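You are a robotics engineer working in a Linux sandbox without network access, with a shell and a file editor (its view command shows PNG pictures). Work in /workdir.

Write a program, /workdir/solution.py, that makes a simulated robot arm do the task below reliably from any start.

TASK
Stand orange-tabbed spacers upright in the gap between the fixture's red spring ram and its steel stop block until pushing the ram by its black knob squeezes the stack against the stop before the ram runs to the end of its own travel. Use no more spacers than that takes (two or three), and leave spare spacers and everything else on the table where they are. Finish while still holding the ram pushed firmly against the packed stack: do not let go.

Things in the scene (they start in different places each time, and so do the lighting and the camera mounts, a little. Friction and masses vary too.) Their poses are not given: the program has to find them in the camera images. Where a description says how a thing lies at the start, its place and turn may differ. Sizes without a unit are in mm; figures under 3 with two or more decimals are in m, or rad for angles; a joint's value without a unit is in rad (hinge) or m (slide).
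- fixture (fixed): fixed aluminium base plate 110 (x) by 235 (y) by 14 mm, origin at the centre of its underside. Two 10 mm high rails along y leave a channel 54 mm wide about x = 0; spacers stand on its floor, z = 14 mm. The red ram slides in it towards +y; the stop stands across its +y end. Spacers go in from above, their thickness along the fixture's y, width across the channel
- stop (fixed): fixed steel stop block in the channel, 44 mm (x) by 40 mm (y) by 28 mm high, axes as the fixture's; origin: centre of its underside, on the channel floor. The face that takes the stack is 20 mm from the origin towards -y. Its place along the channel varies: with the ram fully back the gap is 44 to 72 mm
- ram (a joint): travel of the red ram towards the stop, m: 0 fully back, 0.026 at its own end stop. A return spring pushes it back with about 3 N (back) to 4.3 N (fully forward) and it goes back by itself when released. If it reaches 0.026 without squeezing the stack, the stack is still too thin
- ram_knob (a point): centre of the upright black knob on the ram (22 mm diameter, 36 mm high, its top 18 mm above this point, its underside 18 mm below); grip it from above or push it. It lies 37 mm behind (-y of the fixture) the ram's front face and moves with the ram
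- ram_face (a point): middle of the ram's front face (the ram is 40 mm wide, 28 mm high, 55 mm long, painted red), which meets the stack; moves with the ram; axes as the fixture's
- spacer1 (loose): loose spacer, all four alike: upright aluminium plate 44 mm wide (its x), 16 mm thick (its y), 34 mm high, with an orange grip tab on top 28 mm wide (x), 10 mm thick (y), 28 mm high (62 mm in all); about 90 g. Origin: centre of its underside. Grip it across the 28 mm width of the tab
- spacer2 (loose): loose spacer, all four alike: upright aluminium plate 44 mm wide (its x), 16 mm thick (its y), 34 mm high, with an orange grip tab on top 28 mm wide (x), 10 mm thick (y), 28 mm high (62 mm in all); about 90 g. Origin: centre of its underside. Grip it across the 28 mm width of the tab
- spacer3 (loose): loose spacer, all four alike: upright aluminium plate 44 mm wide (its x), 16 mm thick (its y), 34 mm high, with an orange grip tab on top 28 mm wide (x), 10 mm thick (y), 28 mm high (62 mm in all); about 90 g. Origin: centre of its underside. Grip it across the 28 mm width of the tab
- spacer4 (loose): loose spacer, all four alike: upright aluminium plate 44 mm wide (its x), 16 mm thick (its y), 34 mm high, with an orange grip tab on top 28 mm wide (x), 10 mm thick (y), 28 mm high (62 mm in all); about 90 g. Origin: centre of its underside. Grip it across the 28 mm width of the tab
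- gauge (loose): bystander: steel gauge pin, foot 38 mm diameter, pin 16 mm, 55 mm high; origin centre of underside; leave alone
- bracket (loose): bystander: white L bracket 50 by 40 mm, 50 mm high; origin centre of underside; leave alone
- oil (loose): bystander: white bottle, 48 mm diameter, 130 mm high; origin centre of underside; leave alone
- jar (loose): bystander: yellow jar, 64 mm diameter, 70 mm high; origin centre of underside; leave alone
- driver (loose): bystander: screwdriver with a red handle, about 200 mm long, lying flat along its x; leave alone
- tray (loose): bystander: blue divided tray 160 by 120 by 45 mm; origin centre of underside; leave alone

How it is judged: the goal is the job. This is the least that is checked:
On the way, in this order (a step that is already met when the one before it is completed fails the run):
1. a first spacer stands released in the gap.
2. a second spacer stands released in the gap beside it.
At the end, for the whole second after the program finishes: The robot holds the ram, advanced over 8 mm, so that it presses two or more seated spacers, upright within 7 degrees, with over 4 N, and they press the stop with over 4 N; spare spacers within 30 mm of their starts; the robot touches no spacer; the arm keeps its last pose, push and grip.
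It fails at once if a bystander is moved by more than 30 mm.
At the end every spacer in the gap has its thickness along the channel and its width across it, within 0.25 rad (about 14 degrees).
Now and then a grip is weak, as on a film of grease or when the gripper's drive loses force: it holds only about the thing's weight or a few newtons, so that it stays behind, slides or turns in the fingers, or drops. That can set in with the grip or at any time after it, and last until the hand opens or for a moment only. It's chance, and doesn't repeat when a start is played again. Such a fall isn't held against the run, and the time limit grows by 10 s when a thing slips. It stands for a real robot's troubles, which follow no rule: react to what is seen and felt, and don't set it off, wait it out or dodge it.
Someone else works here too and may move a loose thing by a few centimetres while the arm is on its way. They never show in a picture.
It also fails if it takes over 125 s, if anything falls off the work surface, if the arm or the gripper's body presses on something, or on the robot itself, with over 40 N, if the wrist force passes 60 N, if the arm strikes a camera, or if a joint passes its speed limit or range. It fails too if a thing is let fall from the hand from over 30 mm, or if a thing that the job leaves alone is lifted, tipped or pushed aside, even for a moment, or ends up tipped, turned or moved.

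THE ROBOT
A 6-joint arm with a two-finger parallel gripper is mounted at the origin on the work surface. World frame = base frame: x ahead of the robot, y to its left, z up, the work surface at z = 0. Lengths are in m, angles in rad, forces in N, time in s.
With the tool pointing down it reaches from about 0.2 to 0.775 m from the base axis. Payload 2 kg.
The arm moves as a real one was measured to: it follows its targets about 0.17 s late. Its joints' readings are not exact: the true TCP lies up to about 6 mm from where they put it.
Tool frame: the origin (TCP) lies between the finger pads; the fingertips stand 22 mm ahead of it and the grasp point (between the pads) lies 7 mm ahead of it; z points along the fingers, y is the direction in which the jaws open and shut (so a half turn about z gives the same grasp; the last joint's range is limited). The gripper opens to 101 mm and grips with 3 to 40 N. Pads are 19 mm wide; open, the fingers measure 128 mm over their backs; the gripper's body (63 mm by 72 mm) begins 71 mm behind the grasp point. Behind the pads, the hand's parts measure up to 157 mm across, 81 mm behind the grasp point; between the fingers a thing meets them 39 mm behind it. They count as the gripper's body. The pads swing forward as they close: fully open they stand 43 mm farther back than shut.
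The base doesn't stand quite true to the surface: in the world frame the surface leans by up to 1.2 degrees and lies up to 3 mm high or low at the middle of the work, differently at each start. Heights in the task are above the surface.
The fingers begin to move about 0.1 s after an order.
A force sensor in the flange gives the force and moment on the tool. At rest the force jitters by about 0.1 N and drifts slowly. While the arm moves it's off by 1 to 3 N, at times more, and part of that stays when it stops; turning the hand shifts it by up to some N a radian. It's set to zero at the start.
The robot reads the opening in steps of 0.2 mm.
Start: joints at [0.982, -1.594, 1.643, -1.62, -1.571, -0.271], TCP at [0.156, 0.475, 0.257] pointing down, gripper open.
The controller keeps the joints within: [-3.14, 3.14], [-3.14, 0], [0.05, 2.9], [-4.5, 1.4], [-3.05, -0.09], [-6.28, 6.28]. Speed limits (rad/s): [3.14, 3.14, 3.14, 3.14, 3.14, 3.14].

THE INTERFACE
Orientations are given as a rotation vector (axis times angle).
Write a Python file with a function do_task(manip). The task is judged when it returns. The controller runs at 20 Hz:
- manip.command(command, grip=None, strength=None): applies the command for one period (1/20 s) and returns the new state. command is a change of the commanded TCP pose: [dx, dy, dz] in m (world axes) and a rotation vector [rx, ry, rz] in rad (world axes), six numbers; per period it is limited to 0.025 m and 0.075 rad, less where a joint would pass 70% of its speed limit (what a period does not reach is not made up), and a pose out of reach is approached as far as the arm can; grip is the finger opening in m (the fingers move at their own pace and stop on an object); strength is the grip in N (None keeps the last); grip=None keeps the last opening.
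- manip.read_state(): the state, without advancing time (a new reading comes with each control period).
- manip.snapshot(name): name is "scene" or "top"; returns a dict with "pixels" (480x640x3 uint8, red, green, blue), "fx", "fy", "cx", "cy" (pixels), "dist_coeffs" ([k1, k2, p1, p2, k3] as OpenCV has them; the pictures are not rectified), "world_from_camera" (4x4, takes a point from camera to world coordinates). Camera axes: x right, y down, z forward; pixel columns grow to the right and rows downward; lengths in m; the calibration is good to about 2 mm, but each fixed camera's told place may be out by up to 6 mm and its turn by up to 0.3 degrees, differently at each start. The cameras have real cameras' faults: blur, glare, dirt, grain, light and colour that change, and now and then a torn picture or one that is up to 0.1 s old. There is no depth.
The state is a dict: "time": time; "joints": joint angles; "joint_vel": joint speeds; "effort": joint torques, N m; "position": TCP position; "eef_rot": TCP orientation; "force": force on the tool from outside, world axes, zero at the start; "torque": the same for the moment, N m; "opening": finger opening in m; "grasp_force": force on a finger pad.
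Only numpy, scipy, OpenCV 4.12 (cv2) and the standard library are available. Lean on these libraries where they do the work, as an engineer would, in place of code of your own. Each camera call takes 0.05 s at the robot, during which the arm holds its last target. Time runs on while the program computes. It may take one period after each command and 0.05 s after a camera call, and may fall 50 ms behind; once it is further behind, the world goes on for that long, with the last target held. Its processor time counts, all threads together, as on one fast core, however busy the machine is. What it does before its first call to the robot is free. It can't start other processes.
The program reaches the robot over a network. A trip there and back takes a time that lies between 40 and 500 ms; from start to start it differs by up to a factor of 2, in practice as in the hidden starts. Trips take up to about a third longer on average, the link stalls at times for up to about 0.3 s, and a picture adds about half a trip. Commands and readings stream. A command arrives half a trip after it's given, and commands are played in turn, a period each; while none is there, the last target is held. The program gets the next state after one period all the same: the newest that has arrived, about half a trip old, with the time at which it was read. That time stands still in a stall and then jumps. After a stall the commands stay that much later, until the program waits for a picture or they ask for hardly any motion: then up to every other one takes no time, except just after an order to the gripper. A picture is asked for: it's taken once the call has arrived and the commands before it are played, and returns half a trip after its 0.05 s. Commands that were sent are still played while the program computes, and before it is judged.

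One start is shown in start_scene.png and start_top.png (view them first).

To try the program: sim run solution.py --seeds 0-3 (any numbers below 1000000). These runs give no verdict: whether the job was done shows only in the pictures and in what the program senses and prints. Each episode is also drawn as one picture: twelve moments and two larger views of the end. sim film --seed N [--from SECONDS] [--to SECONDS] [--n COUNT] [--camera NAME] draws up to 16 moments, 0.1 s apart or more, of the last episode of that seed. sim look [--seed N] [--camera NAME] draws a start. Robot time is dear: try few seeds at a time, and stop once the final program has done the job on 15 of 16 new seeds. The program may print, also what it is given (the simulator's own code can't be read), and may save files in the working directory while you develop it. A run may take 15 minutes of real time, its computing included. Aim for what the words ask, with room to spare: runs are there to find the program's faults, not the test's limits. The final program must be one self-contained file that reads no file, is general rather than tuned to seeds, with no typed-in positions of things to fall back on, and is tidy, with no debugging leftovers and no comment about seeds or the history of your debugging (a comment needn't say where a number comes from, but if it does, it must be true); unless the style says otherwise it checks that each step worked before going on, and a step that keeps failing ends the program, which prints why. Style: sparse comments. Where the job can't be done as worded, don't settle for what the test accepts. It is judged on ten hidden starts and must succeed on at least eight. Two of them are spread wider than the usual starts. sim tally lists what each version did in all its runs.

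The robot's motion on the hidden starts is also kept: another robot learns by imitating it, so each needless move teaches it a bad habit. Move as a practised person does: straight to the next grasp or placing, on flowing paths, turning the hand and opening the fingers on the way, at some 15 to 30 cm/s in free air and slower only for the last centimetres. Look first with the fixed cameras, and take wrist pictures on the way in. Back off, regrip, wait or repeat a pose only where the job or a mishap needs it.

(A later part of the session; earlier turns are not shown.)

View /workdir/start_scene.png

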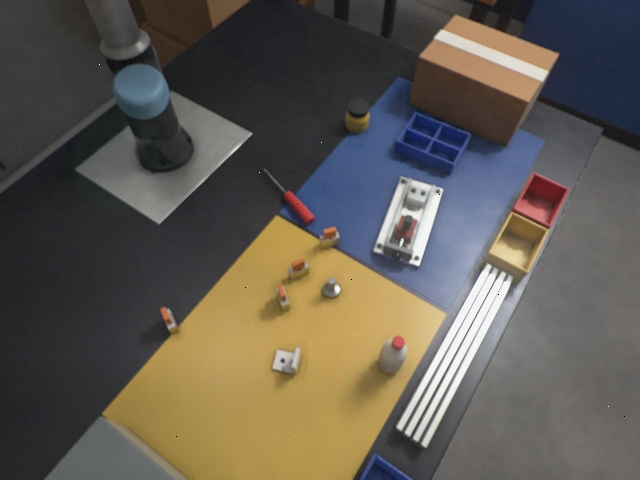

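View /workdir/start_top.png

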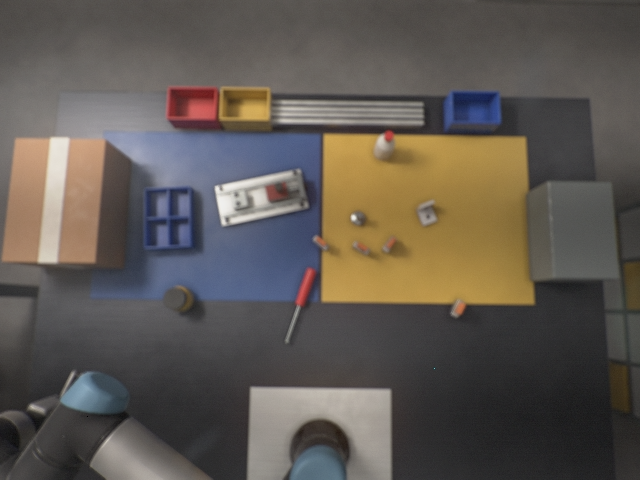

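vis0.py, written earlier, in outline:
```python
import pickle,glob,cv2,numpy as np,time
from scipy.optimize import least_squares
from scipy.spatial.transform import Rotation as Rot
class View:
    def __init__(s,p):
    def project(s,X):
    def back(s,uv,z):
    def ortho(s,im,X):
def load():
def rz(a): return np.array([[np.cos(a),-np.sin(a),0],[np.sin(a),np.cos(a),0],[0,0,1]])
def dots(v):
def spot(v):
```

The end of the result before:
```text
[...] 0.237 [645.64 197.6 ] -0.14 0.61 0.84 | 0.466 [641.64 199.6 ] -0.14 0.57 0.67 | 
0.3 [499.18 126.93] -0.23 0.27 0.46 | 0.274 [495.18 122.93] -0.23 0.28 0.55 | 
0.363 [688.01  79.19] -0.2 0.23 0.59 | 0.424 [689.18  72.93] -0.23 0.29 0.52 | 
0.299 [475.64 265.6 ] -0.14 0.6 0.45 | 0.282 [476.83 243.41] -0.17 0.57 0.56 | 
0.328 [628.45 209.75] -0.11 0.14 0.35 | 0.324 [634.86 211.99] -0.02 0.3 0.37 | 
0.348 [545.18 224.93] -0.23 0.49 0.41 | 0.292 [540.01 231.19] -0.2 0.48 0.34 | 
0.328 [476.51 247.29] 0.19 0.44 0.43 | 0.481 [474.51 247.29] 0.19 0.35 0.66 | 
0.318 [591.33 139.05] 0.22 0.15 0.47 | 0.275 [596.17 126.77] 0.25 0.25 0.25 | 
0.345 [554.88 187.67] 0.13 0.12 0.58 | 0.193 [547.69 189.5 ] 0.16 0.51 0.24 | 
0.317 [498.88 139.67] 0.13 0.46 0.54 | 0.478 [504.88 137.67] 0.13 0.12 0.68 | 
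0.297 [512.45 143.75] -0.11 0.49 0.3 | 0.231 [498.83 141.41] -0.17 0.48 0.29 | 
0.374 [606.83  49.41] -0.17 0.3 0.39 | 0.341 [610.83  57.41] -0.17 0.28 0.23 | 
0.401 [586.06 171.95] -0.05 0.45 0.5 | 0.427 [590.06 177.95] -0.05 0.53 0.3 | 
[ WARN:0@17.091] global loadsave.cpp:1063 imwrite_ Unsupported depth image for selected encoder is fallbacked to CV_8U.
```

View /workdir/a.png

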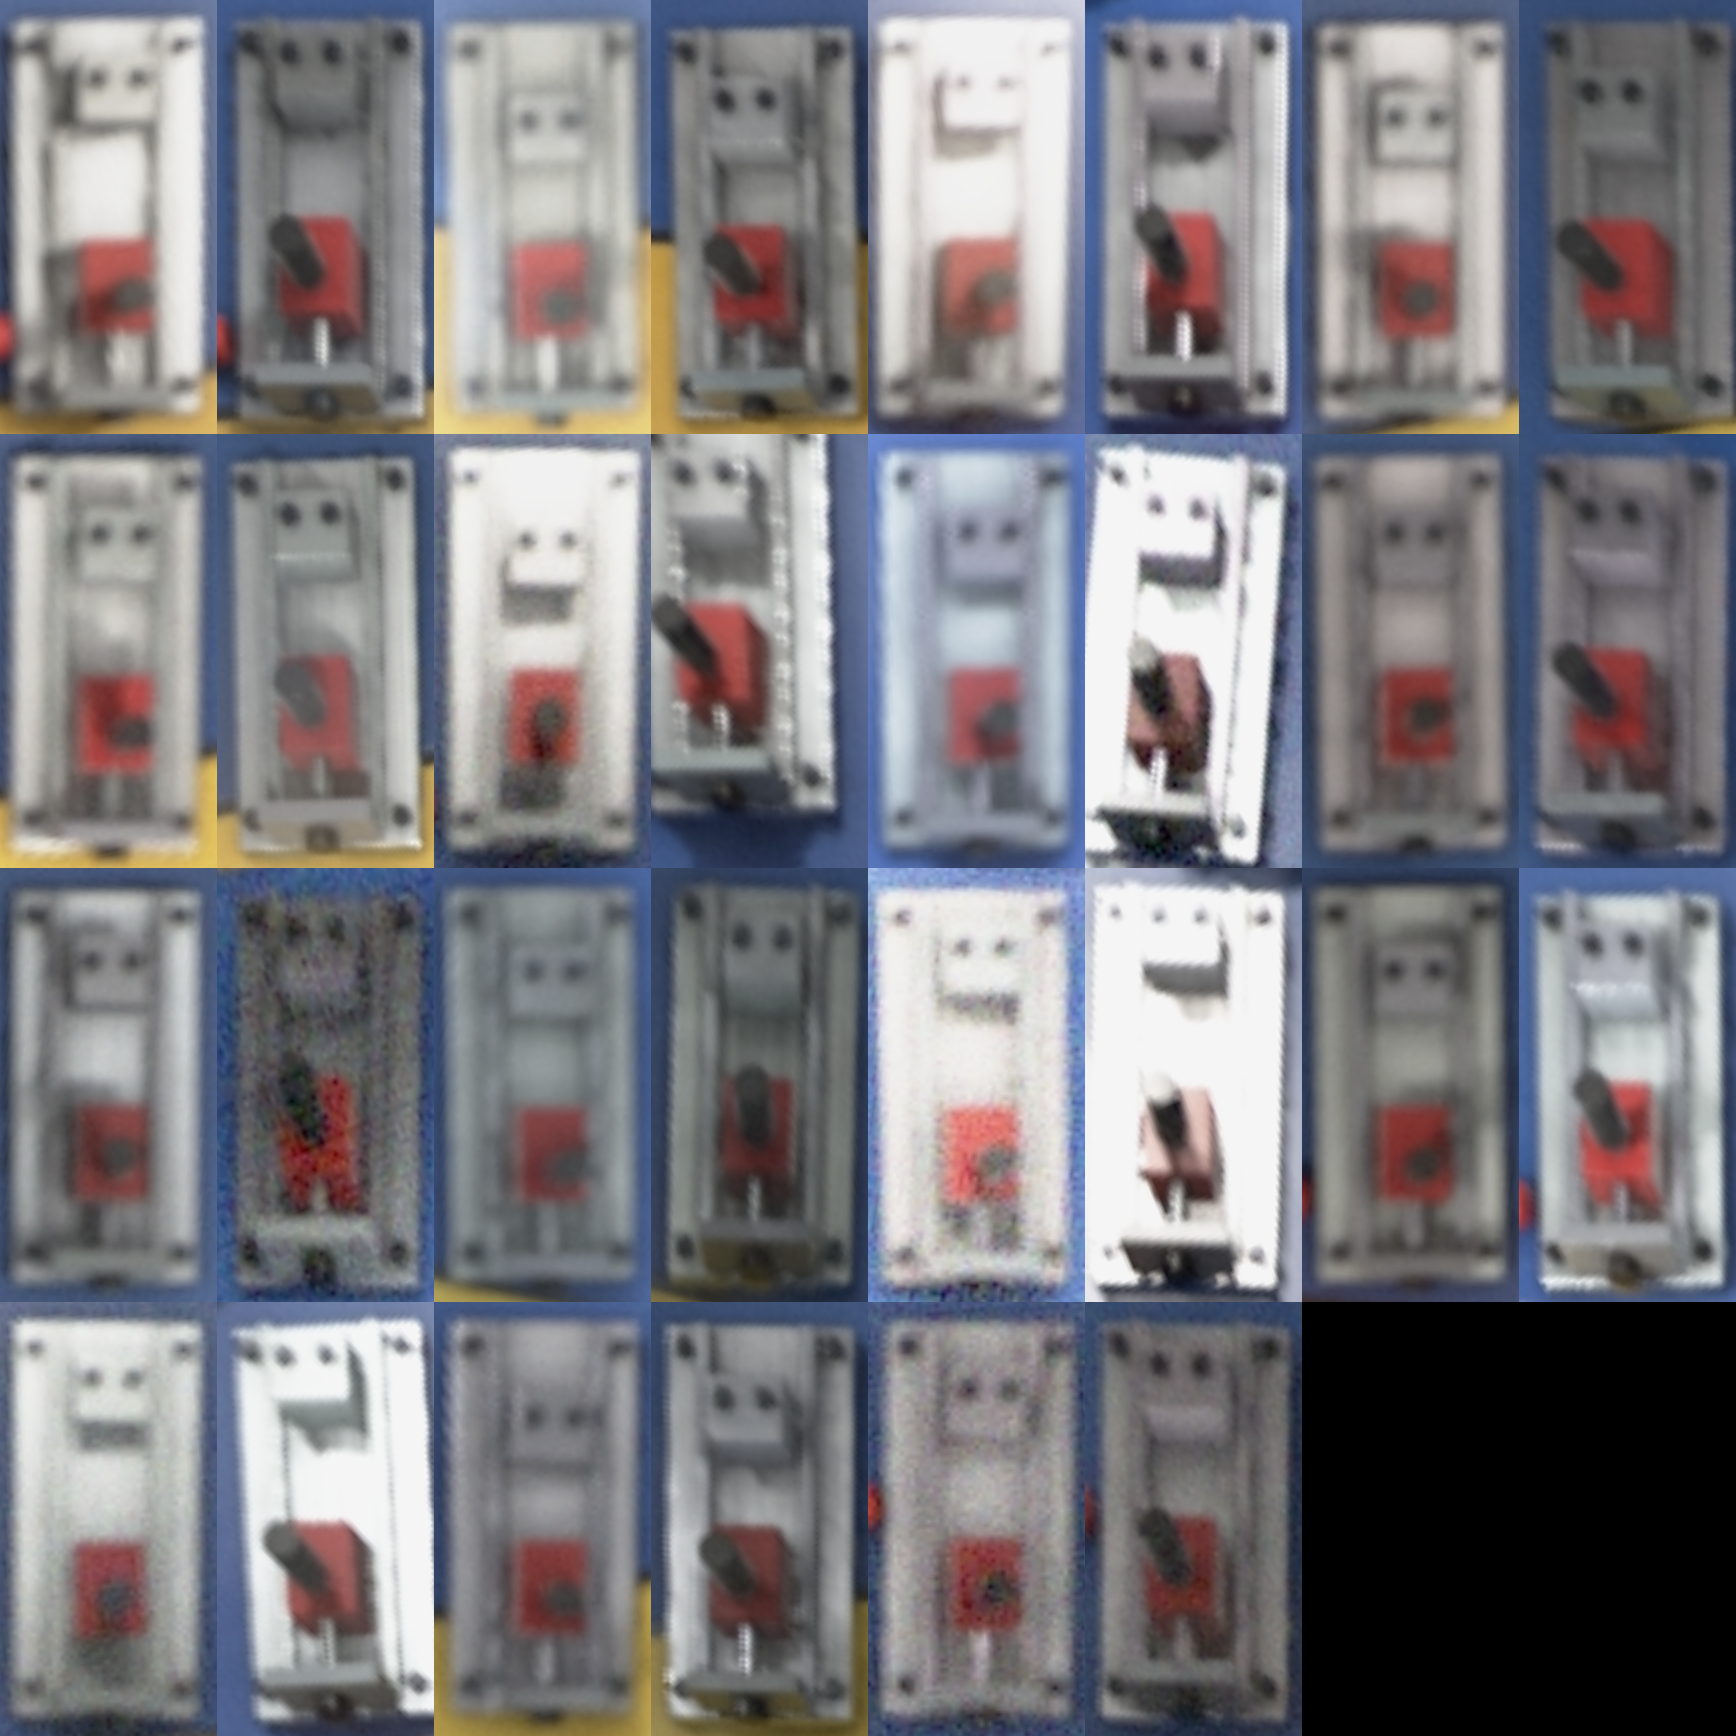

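```bash
cd /workdir; cat > vis1.py <<'E'
from vis0 import *
def peak(im,uv,r):
    u,v=np.rint(uv).astype(int); w=im[v-r:v+r+1,u-r:u+r+1]
    j,i=np.unravel_index(w.argmax(),w.shape);u+=i-r;v+=j-r
    w=im[v-1:v+2,u-1:u+2]
    f=lambda a:np.clip((a[0]-a[2])/2/min(a[0]-2*a[1]+a[2],-1e-9),-1,1)
    return np.array([u+f(w.sum(0)),v+f(w.sum(1))]),im[v,u]
def samp(im,uv): return cv2.remap(im,uv.reshape(len(uv),-1,2).astype(np.float32),None,cv2.INTER_LINEAR)
def pts(sy,g=(.044,.1025,.017,.012,.044)):
    return np.array([[-g[0],-g[1],g[2]],[g[0],-g[1],g[2]],[g[0],g[1],g[2]],[-g[0],g[1],g[2]],[-g[3],sy,g[4]],[g[3],sy,g[4]]])
D=[]
VS=load()
for vs in VS:
    sc,p,a=coarse(vs[0]);t,s=vs[:2];s.spot=spot(s)
    W=lambda X:X@rz(a).T+[*p,0]
    ys=np.arange(.035,.095,.001)
    r=samp(np.sqrt(cv2.dilate(t.spot,np.ones((2,2)))),t.project(W(np.array([pts(y)[4:] for y in ys])))).sum(1); sy=ys[r.argmax()]
    ut=np.array([peak(t.spot,u,2)[0] for u in t.project(W(pts(sy)))])
    us=s.project(W(pts(sy))); sh=np.stack(np.meshgrid(np.arange(-10,11),np.arange(-10,11)),-1).reshape(-1,1,2)
    r=samp(np.sqrt(s.spot),us[1:]+sh).sum(1); us=us+sh[r.argmax()]
    us=np.array([peak(s.spot,u,2)[0] for u in us])
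    D.append((p,a,sy,ut,us))
pickle.dump(D,open('fx.pkl','wb'))
def res(x):
    g=x[:5];out=[]
    for vs,d,y in zip(VS,D,x[5:].reshape(-1,9)):
        X=pts(y[3],g)@rz(y[2]).T+[y[0],y[1],y[4]]
        out+=[(vs[0].project(X)-d[3]).ravel(),((vs[1].project(X+[y[6],y[7],y[8]])-d[4])[1:]).ravel(),y[4:]/.01*.3]
    return np.concatenate(out+[[(g[2]-.017)*1e4]])
x0=np.r_[.044,.1025,.017,.012,.044,np.ravel([[*d[0],d[1],d[2],0,0,0,0,0] for d in D])]
o=least_squares(res,x0,loss='soft_l1',f_scale=.3,x_scale=.001);print(o.x[:5]*1e3)
R=o.fun[:-1].reshape(len(D),-1)[:,:22];print(R,'\n',np.median(R,0),'\n',R.std(0));print(o.x[5:].reshape(-1,9)*1e3)
ims=[]
for z,stop in((.014,0),(.042,0),(.042,1)):
  for c in (0,1):
    acc=0
    for vs,y in zip(VS,o.x[5:].reshape(-1,9)):
        L=np.stack(np.meshgrid(np.arange(-.06,.06,.0004),np.arange(.13,-.13,-.0004)),-1)+[0,stop*(y[3]-.06)]
        X=np.concatenate([L,np.full(L.shape[:2]+(1,),z)],-1)@rz(y[2]).T+[y[0],y[1],y[4]]+c*y[6:]
        acc=acc+vs[c].ortho(vs[c].rgb,X)[...,::-1]/len(VS)
    if z>.02 and not stop:
        pr=(acc[...,2]-acc[...,1])[:,170:185].mean(1);print('ram edge',.13-.0004*np.nonzero(pr>pr.max()/2)[0][[0,-1]]*1.,(.13-.0004*np.nonzero(pr>pr.max()/2)[0][[0,-1]])*1e3)
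    for yy in range(0,650,25): acc[yy,:8+8*(yy==325)]=(0,0,255)
    ims.append(acc)
cv2.imwrite('a.png',np.hstack(ims).astype(np.uint8))
E
python3 vis1.py
```

View /workdir/a.png

```text
[ 43.41 101.46  17.    11.79  44.11]
[[-0.71  0.15  0.13 -0.53  0.08 -0.21 -0.09  1.01  0.04  0.08  0.16 -0.07 -0.04 -0.03 -0.19 -0.17 -0.04  0.33  0.2   0.    0.07 -0.04]
 [-0.02 -0.02 -0.09 -0.43  0.03 -0.39  0.07  0.2   0.    0.16  0.01  0.24 -0.15 -0.03  0.11  0.15  0.07 -0.09  0.1   0.01 -0.13 -0.03]
 [-0.    0.15 -0.03 -0.41 -0.15  0.    0.01  0.13  0.13 -0.08  0.03  0.08 -0.18  0.   -0.48 -0.08  0.11 -0.    0.17 -0.03  0.2   0.13]
 [-0.13  0.14  0.1  -0.63  0.09 -0.15 -0.02  0.73 -0.06  0.18  0.04 -0.19 -0.   -0.25  0.26  0.12 -0.05  0.52 -0.04 -0.05 -0.1  -0.12]
 [ 0.34 -0.18 -0.45  0.34  0.05  0.06 -0.1   0.14  0.01 -0.21  0.07 -0.08 -0.11  0.05 -0.25 -0.33  0.04 -0.12  0.14  0.05  0.14  0.31]
 [ 0.03 -0.07  0.01 -0.26 -0.09  0.15  0.01  0.07  0.01 -0.1   0.03  0.2  -0.22 -0.23  0.08  0.08  0.19  0.53  0.03 -0.16 -0.06  0.  ]
 [ 0.27 -0.34 -0.22 -0.18  0.09 -0.1   0.03  0.07 -0.03  0.22 -0.1   0.36 -0.25 -0.45  0.3   0.34  0.2   0.04 -0.14 -0.02 -0.03  0.02]
 [ 0.07  0.02 -0.01 -0.41 -0.17 -0.18  0.18 -0.06  0.1   0.4  -0.2   0.25 -0.24 -0.09  0.14  0.07  0.22  0.28  0.03  0.01 -0.13 -0.21]
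 [ 0.05  0.6  -0.22 -0.05 -0.02 -0.2   0.33  0.97  0.03 -0.11 -0.13 -0.37 -0.03  0.2  -0.54 -0.47 -0.03 -0.17  0.33  0.32  0.11  0.01]
 [ 0.21  0.01 -0.54 -0.2  -0.18 -0.36  0.22  0.09  0.17  0.19 -0.07  0.12 -0.26 -0.12  1.85 -0.03  0.25  0.43 -0.23  0.01 -0.08 -0.12]
 [ 0.26 -0.08 -0.09  0.18 -0.38 -0.03  0.04 -0.06  0.15  0.07 -0.05 -0.04 -0.08  0.05 -0.06 -0.19  0.2   0.34  0.06 -0.04 -0.06 -0.07]
 [ 0.03  0.05 -0.24 -0.18  0.01 -0.11  0.19  0.18  0.03  0.07 -0.06 -0.02 -0.11  0.    0.2   0.14  0.13 -0.08 -0.07 -0.02 -0.11 -0.05]
 [ 0.16  0.15 -0.18 -0.2  -0.07  0.05  0.17 -0.06  0.02  0.   -0.07  0.04 -0.13 -0.06 -0.03 -0.2   0.25  0.18 -0.07  0.    0.06  0.08]
 [ 0.14 -0.2  -0.23 -0.   -0.4  -0.55  0.12 -0.04  0.13  0.35  0.05  0.33 -0.25  0.02 -0.28 -0.03  0.24  0.18  0.09 -0.08  0.15 -0.07]
 [ 0.25 -0.27 -0.25  0.13 -0.   -0.53 -0.06  0.04  0.    0.26  0.06  0.1  -0.16 -0.01 -0.11 -0.26  0.13  0.34  0.04  0.06  0.1  -0.07]] 
 [ 0.07  0.01 -0.18 -0.2  -0.02 -0.15  0.04  0.09  0.03  0.08  0.01  0.08 -0.15 -0.03 -0.03 -0.03  0.13  0.18  0.04  0.   -0.03 -0.04] 
 [0.24 0.22 0.18 0.26 0.15 0.2  0.12 0.35 0.07 0.17 0.09 0.19 0.08 0.15 0.54 0.21 0.1  0.23 0.14 0.1  0.11 0.12]
[[ 607.01  101.58 -131.72   75.54    4.02   -0.      0.64   -2.89    9.14]
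 [ 489.77    7.97   29.07   56.26   -6.68   -0.     -2.      0.08   -4.38]
 [ 644.39  197.57 -144.04   72.7    -0.94   -0.     -3.53    1.07    2.3 ]
 [ 500.3   126.   -221.75   54.72   -2.46    0.      1.75   -7.39    8.  ]
 [ 687.51   78.6  -204.65   65.5     0.15    0.      0.75   -2.23   -6.  ]
 [ 475.03  264.21 -147.38   56.57    8.8     0.     -4.34   -4.5     5.31]
 [ 627.8   209.47 -106.08   62.2     7.46   -0.      0.12   -6.67    2.56]
 [ 545.7   225.83 -208.73   62.04   -1.96    0.     -3.66    4.93    2.75]
 [ 475.68  248.51  185.31   67.21   -5.47   -0.     -3.56    4.09   -2.12]
 [ 592.87  140.64  230.22   63.2    -4.49   -0.      4.31   -9.57    1.23]
 [ 554.89  187.02  143.26   77.33   -0.84   -0.     -9.75   -0.96    3.41]
 [ 499.03  141.64  145.4    62.66   -3.78    0.      2.28    2.51   -6.43]
 [ 511.61  143.09 -117.14   78.08    2.94    0.     -4.65   -6.63    1.69]
 [ 608.05   50.2  -168.68   55.07    4.3    -0.      4.93    3.02    1.22]
 [ 587.91  172.31  -55.73   69.2     3.39   -0.      4.47    0.18    4.01]]
ram edge [-0.02 -0.07] [-17.2 -71.2]
ram edge [-0.02 -0.08] [-17.6 -75.6]
```

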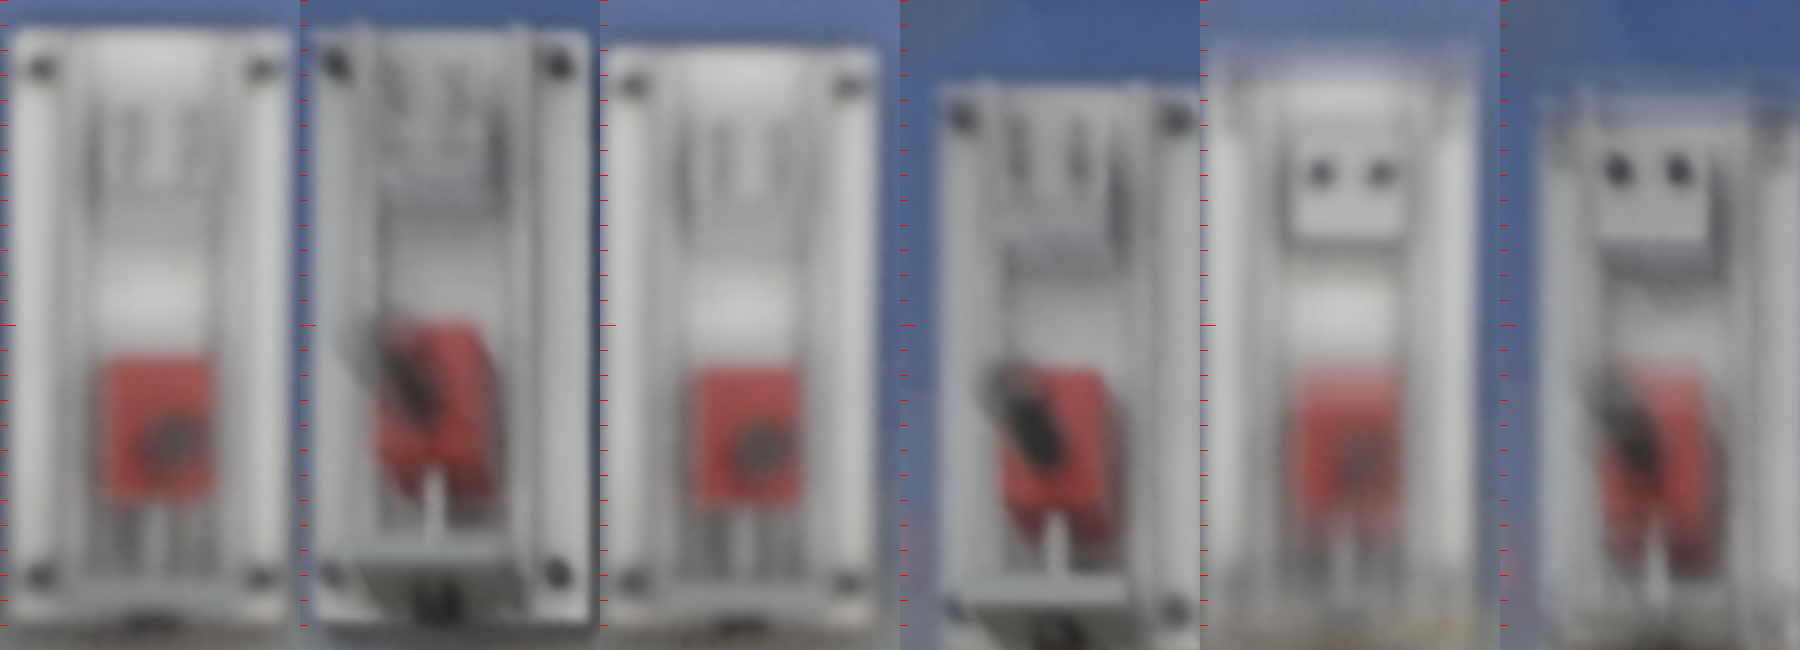

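```bash
cd /workdir; cat > vis2.py <<'E'
from vis0 import *
def box(size,c):
    s=np.array(size)/2;faces=[]
    for ax in range(3):
        for sg in (-1,1):
            q=np.zeros((4,3));q[:,ax]=sg;q[:,(ax+1)%3]=[-1,1,1,-1];q[:,(ax+2)%3]=np.array([-1,-1,1,1])*sg
            faces.append(q*s+c)
    return np.array(faces)
TAB=box((.028,.010,.028),(0,0,.048));PLATE=box((.044,.016,.034),(0,0,.017))
SS=4
def cover(v,faces,org,n,sig):
    uv=((v.project(faces)-org+.5)*SS-.5)
    a,b=uv[:,2]-uv[:,0],uv[:,3]-uv[:,1]
    vis=a[:,0]*b[:,1]-a[:,1]*b[:,0]<0
    lab=np.zeros((n*SS,n*SS),np.uint8);q=np.rint(uv*16).astype(np.int32)
    for k in np.nonzero(vis)[0]: cv2.fillConvexPoly(lab,q[k],int(k+1),8,4)
    out=np.zeros((n,n,len(faces)),np.float32)
    for k in np.nonzero(vis)[0]: out[...,k]=cv2.resize((lab==k+1).astype(np.float32),(n,n),interpolation=cv2.INTER_AREA)
    return cv2.GaussianBlur(out,(0,0),sig).reshape(n*n,-1)
def blobs(v):
    o=cv2.GaussianBlur(v.orange,(0,0),1.8);o=o-cv2.GaussianBlur(v.orange,(0,0),7)
    j,i=np.nonzero((o==cv2.dilate(o,np.ones((11,11))))&(o>8));uv=np.c_[i,j];X=v.back(uv,.055)
    ok=(X[:,0]>.2)&(X[:,0]<.77)&(abs(X[:,1])<.5)
    r,g,b=cv2.GaussianBlur(v.rgb,(0,0),1)[j,i].T
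    return X[ok],o[j,i][ok],((g-b)/(r-b+1e-3))[ok]
def fit(v,p,yaw,mode):
    n=34;org=np.rint(v.project([*p[:2],.04])).astype(int)-n//2
    I=v.rgb[org[1]:org[1]+n,org[0]:org[0]+n].reshape(-1,3);O=v.orange[org[1]:org[1]+n,org[0]:org[0]+n].reshape(-1,1)
    big=v.rgb[org[1]-20:org[1]+n+20,org[0]-20:org[0]+n+20].astype(np.uint8)
    B=cv2.medianBlur(big,41)[20:-20,20:-20].reshape(-1,3).astype(np.float32)
    Bn=B/np.linalg.norm(B,axis=1,keepdims=True)
    def res(x):
        A=cover(v,np.r_[PLATE,TAB]@rz(x[2]).T+[x[0],x[1],0],org,n,max(abs(x[3]),.3))
        if mode==0:
            t=A[:,6:];A=np.c_[t.sum(1)*3,t,np.ones(n*n)];Y=O
        else:
            Y=I-B*(1-A.sum(1,keepdims=True));A=np.c_[A[:,:6].sum(1)*3,A[:,6:].sum(1)*3,A]
        c=np.linalg.solve(A.T@A+.3*np.eye(A.shape[1]),A.T@Y);r=Y-A@c
        if mode: 
            r=r-(1-mode)*Bn*(r*Bn).sum(1,keepdims=True)
        return r.ravel()
    x=np.array([p[0],p[1],0,1.2])
    if yaw is None:
        ys=np.arange(0,np.pi,np.pi/8);yaw=ys[np.argmin([(res(np.r_[x[:2],y,1.2])**2).sum() for y in ys])]
    x[2]=yaw;h=np.array([.0007,.0007,.05,.1])
    for it in range(7):
        r=res(x);J=np.array([(res(x+d)-res(x-d))/2 for d in np.diag(h)]).T
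        st=np.linalg.solve(J.T@J,-J.T@r);x=x+np.clip(st,-4,4)*h
        if abs(st).max()<.1:break
    return x,r.std(),np.sqrt(np.diag(np.linalg.inv(J.T@J)))*h*r.std()
if __name__=='__main__':
  E=[];ims=[]
  for vs in load():
    (A,sa,ha),(B,sb,hb)=blobs(vs[0]),blobs(vs[1])
    d=np.linalg.norm(A[:,None]-B,axis=2);print('--')
    for i in range(len(A)):
        j=d[i].argmin()
        if d[i,j]>.03: continue
        print(A[i]*1e3,np.array([d[i,j]*1e3,sa[i],sb[j],ha[i],hb[j]]),end=' ')
        if hb[j]<.12: print();continue
        e=[]
        for mode in (0,.3,.8):
            f=[fit(v,(A[i],B[j])[k%2],None,mode) for k,v in enumerate(vs)]
            y=np.array([q[0][2] for q in f]);y=np.degrees((y-y[1]+np.pi/2)%np.pi-np.pi/2)
            e.append([y[0]-y[2],y[1]-y[3],(y[0]+y[2]-y[1]-y[3])/2,*(f[0][0]-f[2][0])[:2]*1e3,*(f[1][0]-f[3][0])[:2]*1e3])
            print(np.array(e[-1][:3]).round(0),end='')
        print(np.array([f[0][0][3],f[1][0][3]]));E.append(e)
  print(np.median(np.abs(E),0),np.percentile(np.abs(E),90,axis=0))
E
python3 vis2.py
```

```text
--
[607.05  32.88  55.  ] [ 5.02 31.88 42.65  0.06  0.  ] 
[592.96  73.43  55.  ] [22.88 50.36 53.78  0.05  0.01] 
[ 570.27 -287.44   55.  ] [ 5.09 33.81 32.99  0.39  0.36] [-0. -1. -0.][ 0. -0. -2.][-2.  1.  0.][3.54 2.1 ]
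[ 555.81 -222.06   55.  ] [ 5.16 31.96 31.9   0.4   0.37] [-1.  1. -2.][ 6.  0. -6.][ 1. -2. -2.][2.64 2.18]
[521.11  37.5   55.  ] [19.58 69.88 64.82  0.03 -0.  ] 
[ 492.18 -129.6    55.  ] [ 5.49 33.87 30.88  0.37  0.36] [-0. -0.  3.][-2. -1.  7.][ 1.  2. -1.][3.57 3.55]
[447.23  42.37  55.  ] [19.97 70.71 61.37  0.03 -0.  ] 
[ 402.31 -138.12   55.  ] [ 3.46 30.78 33.46  0.39  0.37] [ 0. -0. -0.][-0. -0. -0.][ 1. -0.  3.][2.22 1.44]
--
[686.43   2.82  55.  ] [ 7.96 19.26 40.99  0.48  0.29] [-6.  0. 53.][1. 0. 6.][ 9. -0. 10.][3.14 1.23]
[ 638.77 -221.37   55.  ] [ 4.99 22.11 43.44  0.48  0.32] [-3. -0. 15.][-2.  0. 13.][-2.  0. -1.][2.11 3.1 ]
[ 524.3  -340.86   55.  ] [ 5.81 33.77 40.23  0.36  0.3 ] [-1.  0.  2.][-0.  0.  1.][ 1.  0. -0.][2.93 1.94]
[500.34 -57.92  55.  ] [11.19 16.74 39.4   0.06  0.01] 
[479.94 -19.27  55.  ] [26.11 45.99 47.57  0.03  0.02] 
[474.54 -55.04  55.  ] [16.48 33.64 42.56  0.01  0.01] 
[ 343.9  -319.62   55.  ] [ 8.63 21.75 37.32  0.42  0.28] [4. 0. 9.][ -1.   0. -12.][ 1. -1. -6.][3.25 2.2 ]
--
[709.33   4.22  55.  ] [25.05  9.21 13.1   3.44  5.3 ] [41. -2. 25.][ 1.  0. -5.][ 0. -0. 75.][1.02 4.  ]
[ 709.03 -118.6    55.  ] [27.58  8.55 84.77  0.43  0.02] 
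[ 661.22 -277.03   55.  ] [ 6.86 33.73 32.55  0.36  0.34] [-1. -1. -0.][-2. -0. 13.][ 1.  1. 15.][4.   3.84]
[642.33 130.09  55.  ] [ 5.25 29.11 43.67  0.09  0.02] 
[628.21 168.57  55.  ] [22.18 36.   58.88  0.11  0.02] 
[598.58 -62.96  55.  ] [ 5.12 33.81 37.66  0.33  0.35] [1. 0. 5.][ 2.  1. 16.][ 5.  2. 11.][4.   3.32]
[ 581.22 -363.36   55.  ] [ 6.32 36.01 31.95  0.35  0.35] [-1. -0.  1.][ -1. -18.  -5.][ 1. -2.  7.][4.   3.21]
[436.94 106.96  55.  ] [28.12 57.26 67.04  0.01 -0.  ] 
[426.22 -93.6   55.  ] [ 5.53 32.33 34.57  0.35  0.35] [-0.  0.  3.][1. 1. 3.][-1. -1. 19.][2.55 3.94]
[363.79 106.79  55.  ] [27.71 57.95 66.4   0.03  0.01] 
--
[ 618.13 -102.87   55.  ] [ 6.42 38.08 43.96  0.33  0.3 ] [-0. -1. -1.][ 0.  0. -6.][-1. -0.  7.][3.22 1.49]
[539.36 -95.56  55.  ] [ 7.93 37.51 45.95  0.35  0.31] [1. 0. 1.][1. 0. 3.][  7.  -0. -59.][4.   1.37]
[ 533.35 -421.26   55.  ] [10.25 33.04 44.83  0.32  0.28] [  2.   0. -18.][ 2.  1. -3.][  3.  12. -14.][2.76 4.  ]
[500.51  93.5   55.  ] [11.97 43.3  46.95  0.06  0.01] 
[495.85  57.48  55.  ] [13.6  31.68 40.64  0.05  0.01] 
[472.59  64.59  55.  ] [18.17 33.87 40.77  0.05  0.01] 
[ 442.51 -146.7    55.  ] [ 8.03 36.3  44.7   0.36  0.33] [ 0. -1. -3.][-1. -0. -2.][-2.  0.  8.][3.39 1.3 ]
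--
[686.4   48.52  55.  ] [14.81 57.85 40.99  0.02 -0.01] 
[657.37  19.77  55.  ] [15.86 50.63 34.22  0.02  0.02] 
[ 641.74 -275.93   55.  ] [ 6.22 41.33 37.22  0.41  0.39] [ 2.  0. -6.][ 0.  0. -3.][-2. -5.  7.][3.38 2.69]
[ 566.97 -168.14   55.  ] [ 5.08 32.15 38.42  0.42  0.39] [ 1. -0. -1.][ 0. -1.  1.][  1.   1. -74.][4. 4.]
[486.06 -37.46  55.  ] [13.38 30.63 42.63  0.38  0.41] [-1.  0.  5.][-0. -3. -1.][ 9.  1. 13.][2.92 1.77]
[ 362.16 -412.05   55.  ] [ 6.37 38.92 42.6   0.37  0.38] [ 3. -0. 19.][-0.  0.  2.][-1.  0.  5.][2.93 0.74]
--
[708.87 -51.59  55.  ] [ 6.3  30.26 29.49  0.4   0.37] [ 2. -1. -6.][-1. -2. -3.][-0.  0.  8.][3.35 3.22]
[ 555.03 -260.     55.  ] [ 6.68 27.11 31.63  0.38  0.38] [ 2. -0. -0.][ 1. -1. -2.][1. 0. 0.][2.72 1.98]
[ 544.3  -402.25   55.  ] [ 5.67 27.95 30.81  0.38  0.37] [-0.  0. -2.][-1.  0. -4.][ 3.  0. -4.][2.75 1.67]
[ 516.46 -133.35   55.  ] [12.84 27.89 31.62  0.38  0.36] [-1.  1.  1.][  1.  -0. -25.][ 6.  2. 63.][4.   3.97]
[477.61 200.46  55.  ] [28.94 30.51 38.1   0.14  0.03] 
[461.7  237.75  55.  ] [15.69 46.7  56.09  0.05  0.04] 
[452.04 204.4   55.  ] [ 5.05 35.32 38.1   0.07  0.03] 
[384.35 178.81  55.  ] [15.32 51.86 56.41  0.02  0.01] 
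[307.59 183.06  55.  ] [22.39 52.69 54.92  0.06  0.01] 
--
[ 670.21 -188.64   55.  ] [10.58 39.16 41.35  0.37  0.28] [-0. -1. -1.][0. 0. 1.][ 1.  0. -2.][2.27 1.4 ]
[632.06 -97.39  55.  ] [ 4.89 42.06 44.28  0.35  0.31] [-0.  1.  3.][-0. -0.  3.][-6. -1. 23.][3.55 2.4 ]
[615.55 182.26  55.  ] [23.79 47.3  28.46 -0.08  0.01] 
[607.18 148.95  55.  ] [16.14 40.86 22.75 -0.06  0.03] 
[509.26 161.15  55.  ] [27.95 78.81 54.13 -0.1  -0.02] 
[ 499.71 -114.43   55.  ] [ 4.32 42.54 41.39  0.32  0.31] [-0.  1.  1.][  0.   1. -11.][ -4.  -0. -21.][2.97 2.15]
[490.99 -23.24  55.  ] [ 6.6  44.09 42.87  0.33  0.32] [0. 1. 3.][ 7. -2.  4.][-10.   1.  73.][4.   2.24]
[433.49 168.2   55.  ] [29.66 70.08 59.19 -0.12 -0.03] 
--
[ 705.22 -114.92   55.  ] [ 8.63 36.29 42.13  0.31  0.33] [0. 0. 2.][-1.  0. -4.][  0.  -1. -15.][2.5 2.2]
[545.13 197.62  55.  ] [ 6.62 37.22 47.    0.03  0.01] 
[540.3  158.65  55.  ] [ 5.58 31.52 41.41  0.04  0.01] 
[519.37 165.72  55.  ] [ 7.55 30.28 37.04  0.04  0.01] 
[ 494.4  -171.01   55.  ] [ 6.4  33.78 41.08  0.33  0.32] [ 0. -0.  3.][-0.  0. -0.][ 1. -1. -7.][2.37 1.51]
[486.71  69.66  55.  ] [20.23 56.43 60.23  0.03  0.01] 
[ 487.71 -267.91   55.  ] [ 5.94 34.85 38.8   0.33  0.34] [-0.  0.  2.][-1.  0. -3.][-2.  0. -2.][2.39 1.08]
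[ 443.62 -208.71   55.  ] [ 2.42 33.72 40.14  0.34  0.3 ] [-0.  0.  0.][-0.  0. -2.][ 1. -1. -4.][2.33 1.46]
[412.58  73.16  55.  ] [19.52 60.11 62.51  0.03  0.  ] 
--
[ 601.8  -325.64   55.  ] [ 4.07 38.59 42.49  0.33  0.34] [ 4.  0. -0.][ 2.  0. -9.][ 3.  2. -7.][2.54 4.  ]
[524.99 -61.62  55.  ] [ 6.68 30.29 41.83  0.34  0.38] [-1.  1.  0.][ 4. -0. -2.][-10.   0. -77.][4.   1.88]
[512.69  19.53  55.  ] [12.48 36.51 48.15  0.25  0.34] [-1. -1.  2.][ 2.  0. -7.][-0.  0. -5.][2.81 1.4 ]
[495.84 183.47  55.  ] [ 8.28 28.27 41.22  0.03  0.06] 
[487.27 220.88  55.  ] [15.1  33.34 46.8   0.03 -0.02] 
[473.03 179.96  55.  ] [11.93 27.95 45.1   0.03 -0.06] 
[ 461.47 -182.03   55.  ] [ 2.73 31.91 38.8   0.33  0.33] [-4. -0.  2.][-2.  1.  6.][ 3. -3.  4.][3.48 2.19]
[427.53  75.09  55.  ] [23.72 68.56 74.8   0.02 -0.01] 
[352.27  90.06  55.  ] [29.65 73.   79.81  0.02  0.02] 
--
[ 616.85 -233.19   55.  ] [ 7.31 35.54 34.76  0.4   0.32] [-0.  0. -1.][-0.  0. -2.][ -1.  -0. -14.][2.39 1.92]
[591.63  77.47  55.  ] [24.09 27.88 23.05 -0.04  0.01] 
[ 555.14 -173.92   55.  ] [ 9.39 39.8  33.49  0.4   0.34] [-0. -0. -2.][-1.  0. -0.][ 0. -0. -2.][2.93 1.53]
[552.82 -32.57  55.  ] [12.31 33.28 28.74  0.38  0.35] [-0. -0.  2.][ 2.  0. -1.][ 0. -0. -1.][2.7  2.07]
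[ 431.25 -207.18   55.  ] [ 8.29 31.86 25.09  0.38  0.3 ] [ 0.  0. -0.][-0.  0.  1.][ 1.  1. -0.][2.21 1.32]
--
[ 646.91 -303.37   55.  ] [13.95 31.95 37.01  0.44  0.34] [-7.  0. -2.][ 1. -0. -6.][ 5. -0. -6.][2.49 2.48]
[573.06 122.14  55.  ] [ 7.84 25.19 15.94 -0.01  0.06] 
[560.93 158.19  55.  ] [14.28 56.61 16.36  0.02  0.17] [ -2.   3. -38.][-1. -0.  2.][2. 1. 5.][2.84 3.18]
[547.09 124.96  55.  ] [18.29 57.16 17.35 -0.01  0.07] 
[ 482.2  -285.92   55.  ] [15.38 21.34 34.58  0.51  0.35] [ 7. -1. 64.][-1. -0.  9.][44. -0. 28.][4.   2.58]
[ 468.83 -208.31   55.  ] [16.41 19.03 34.46  0.55  0.35] [-15.   0.  60.][12. -0.  8.][-4. -1. 23.][3.5  2.53]
[445.71 171.5   55.  ] [20.31 73.53 48.38  0.04  0.  ] 
[418.89 -76.29  55.  ] [13.85 24.57 33.16  0.5   0.35] [-3. -0. 35.][0. 0. 1.][2. 1. 5.][4.  2.4]
[387.99 176.76  55.  ] [17.16 55.93 49.01  0.04  0.02] 
[368.12 179.34  55.  ] [20.02 60.09 49.01  0.01  0.02] 
--
[ 613.2  -224.26   55.  ] [13.42 37.9  40.4   0.37  0.44] [-0. -0.  0.][-1. -0.  1.][-2. -0. -8.][3.86 2.48]
[553.99 -57.87  55.  ] [16.05 34.06 35.6   0.36  0.43] [-0. -0. -0.][-1. -4. 27.][  2.  -0. -87.][3.01 3.77]
[517.05  75.76  55.  ] [15.03 32.31 66.24  0.04  0.02] 
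[ 511.68 -304.23   55.  ] [ 9.96 32.84 43.18  0.37  0.43] [ 2. -0.  6.][ 0. -0.  3.][-4.  0.  4.][3.24 1.95]
[493.25 110.21  55.  ] [29.76 42.69 65.45  0.04  0.01] 
[494.16  74.98  55.  ] [19.84 32.58 66.24  0.03  0.02] 
[ 473.4  -206.96   55.  ] [28.72  8.09  8.16  0.06  0.63] [ -4.  -9. -27.][  2.   0. -70.][23.  6. 31.][2.98 3.87]
[ 406.93 -387.94   55.  ] [ 5.74 35.35 27.75  0.36  0.51] [-0. -0. -5.][ -3.  -0. -17.][-35.   3.  -2.][4.   2.18]
[356.8   60.28  55.  ] [29.61 62.69 62.54  0.02  0.01] 
--
[ 589.8  -338.48   55.  ] [13.01 31.62 35.75  0.32  0.35] [1. 1. 3.][-1.  1. -0.][ 4.  0. 53.][3.49 4.  ]
[ 576.88 -109.19   55.  ] [ 6.94 28.06 34.56  0.37  0.36] [-2.  0.  0.][-1. -0. -1.][1. 0. 2.][2.5  1.29]
[516.85  79.01  55.  ] [22.09 28.47 43.61 -0.04  0.02] 
[ 505.57 -235.58   55.  ] [ 8.8  22.58 36.25  0.38  0.36] [ 2. -0. -2.][ -1.  -0. -10.][ 4. -0. -9.][2.38 1.99]
[501.81 114.89  55.  ] [19.9  42.5  43.61 -0.07  0.02] 
[488.59  81.61  55.  ] [12.64 29.53 35.38  0.04  0.04] 
[ 469.12 -290.41   55.  ] [ 6.24 23.1  35.96  0.37  0.36] [-3.  0. -2.][-0.  0.  2.][  0.   0. -16.][2.29 1.5 ]
[358.75 261.29  55.  ] [24.55 50.79 63.97 -0.   -0.  ] 
[286.48 247.58  55.  ] [26.31 52.54 63.32 -0.   -0.  ] 
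--
[ 669.6  -140.49   55.  ] [ 8.5  43.42 36.35  0.36  0.34] [-0. -0.  2.][ 0. -0. -1.][ 6. -0. 13.][3.1  2.13]
[ 644.86 -208.41   55.  ] [ 9.19 43.09 35.54  0.35  0.33] [ 0. -0.  2.][-1. -0. -5.][ 5. -0. -7.][3.34 2.65]
[607.67  21.71  55.  ] [12.27 36.95 27.42  0.01  0.05] 
[584.83  -7.37  55.  ] [ 9.35 29.97 21.57 -0.    0.05] 
[ 519.65 -212.35   55.  ] [ 5.94 39.56 32.76  0.35  0.32] [0. 1. 0.][-0. -1.  0.][  4.   0. -15.][2.98 2.68]
[449.23 142.63  55.  ] [23.95 52.33 39.87  0.01  0.01] 
[ 453.64 -143.94   55.  ] [11.56 30.15 29.07  0.37  0.32] [-2. -3. -0.][-0. -0. -5.][-2. -0. -5.][2.14 1.04]
[377.99 139.93  55.  ] [20.89 56.26 38.98 -0.    0.01] 
--
[705.85 -54.65  55.  ] [ 4.56 29.5  28.9   0.38  0.39] [-5. -0. -1.][-2. -3. -3.][ -1.   0. -21.][1.85 3.97]
[ 616.97 -283.51   55.  ] [ 3.71 34.41 30.83  0.4   0.37] [ 5.  0. -2.][  1.  -0. -23.][ -1.  -1. -19.][3.14 3.19]
[593.9  105.28  55.  ] [ 6.03 23.   23.8   0.    0.09] 
[585.65 143.38  55.  ] [17.9  40.75 35.08 -0.09 -0.02] 
[573.16 109.85  55.  ] [ 5.25 28.71 29.48 -0.01 -0.03] 
[ 552.9  -119.87   55.  ] [ 6.52 33.92 26.6   0.35  0.39] [3. 2. 0.][-2.  0. -3.][-2.  0. -5.][2.62 1.94]
[ 519.66 -325.52   55.  ] [ 6.34 32.46 31.9   0.37  0.37] [-3.  0.  2.][ 1.  0. -0.][ 1.  0. -4.][2.24 1.72]
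[510.77 176.69  55.  ] [21.58 62.73 54.63  0.05  0.  ] 
[434.79 181.74  55.  ] [23.7  69.94 58.69  0.   -0.02] 
[[1.27 0.26 2.06 0.23 0.23 0.08 0.08]
 [0.68 0.22 3.02 0.35 0.36 0.09 0.07]
 [1.8  0.42 7.32 0.61 0.47 0.14 0.17]] [[ 4.84  1.25 24.17  0.96  0.81  0.31  0.38]
 [ 2.39  1.24 13.37  1.41  1.34  0.45  0.31]
 [ 8.53  1.98 57.93  2.14  2.25  0.71  0.51]]
```

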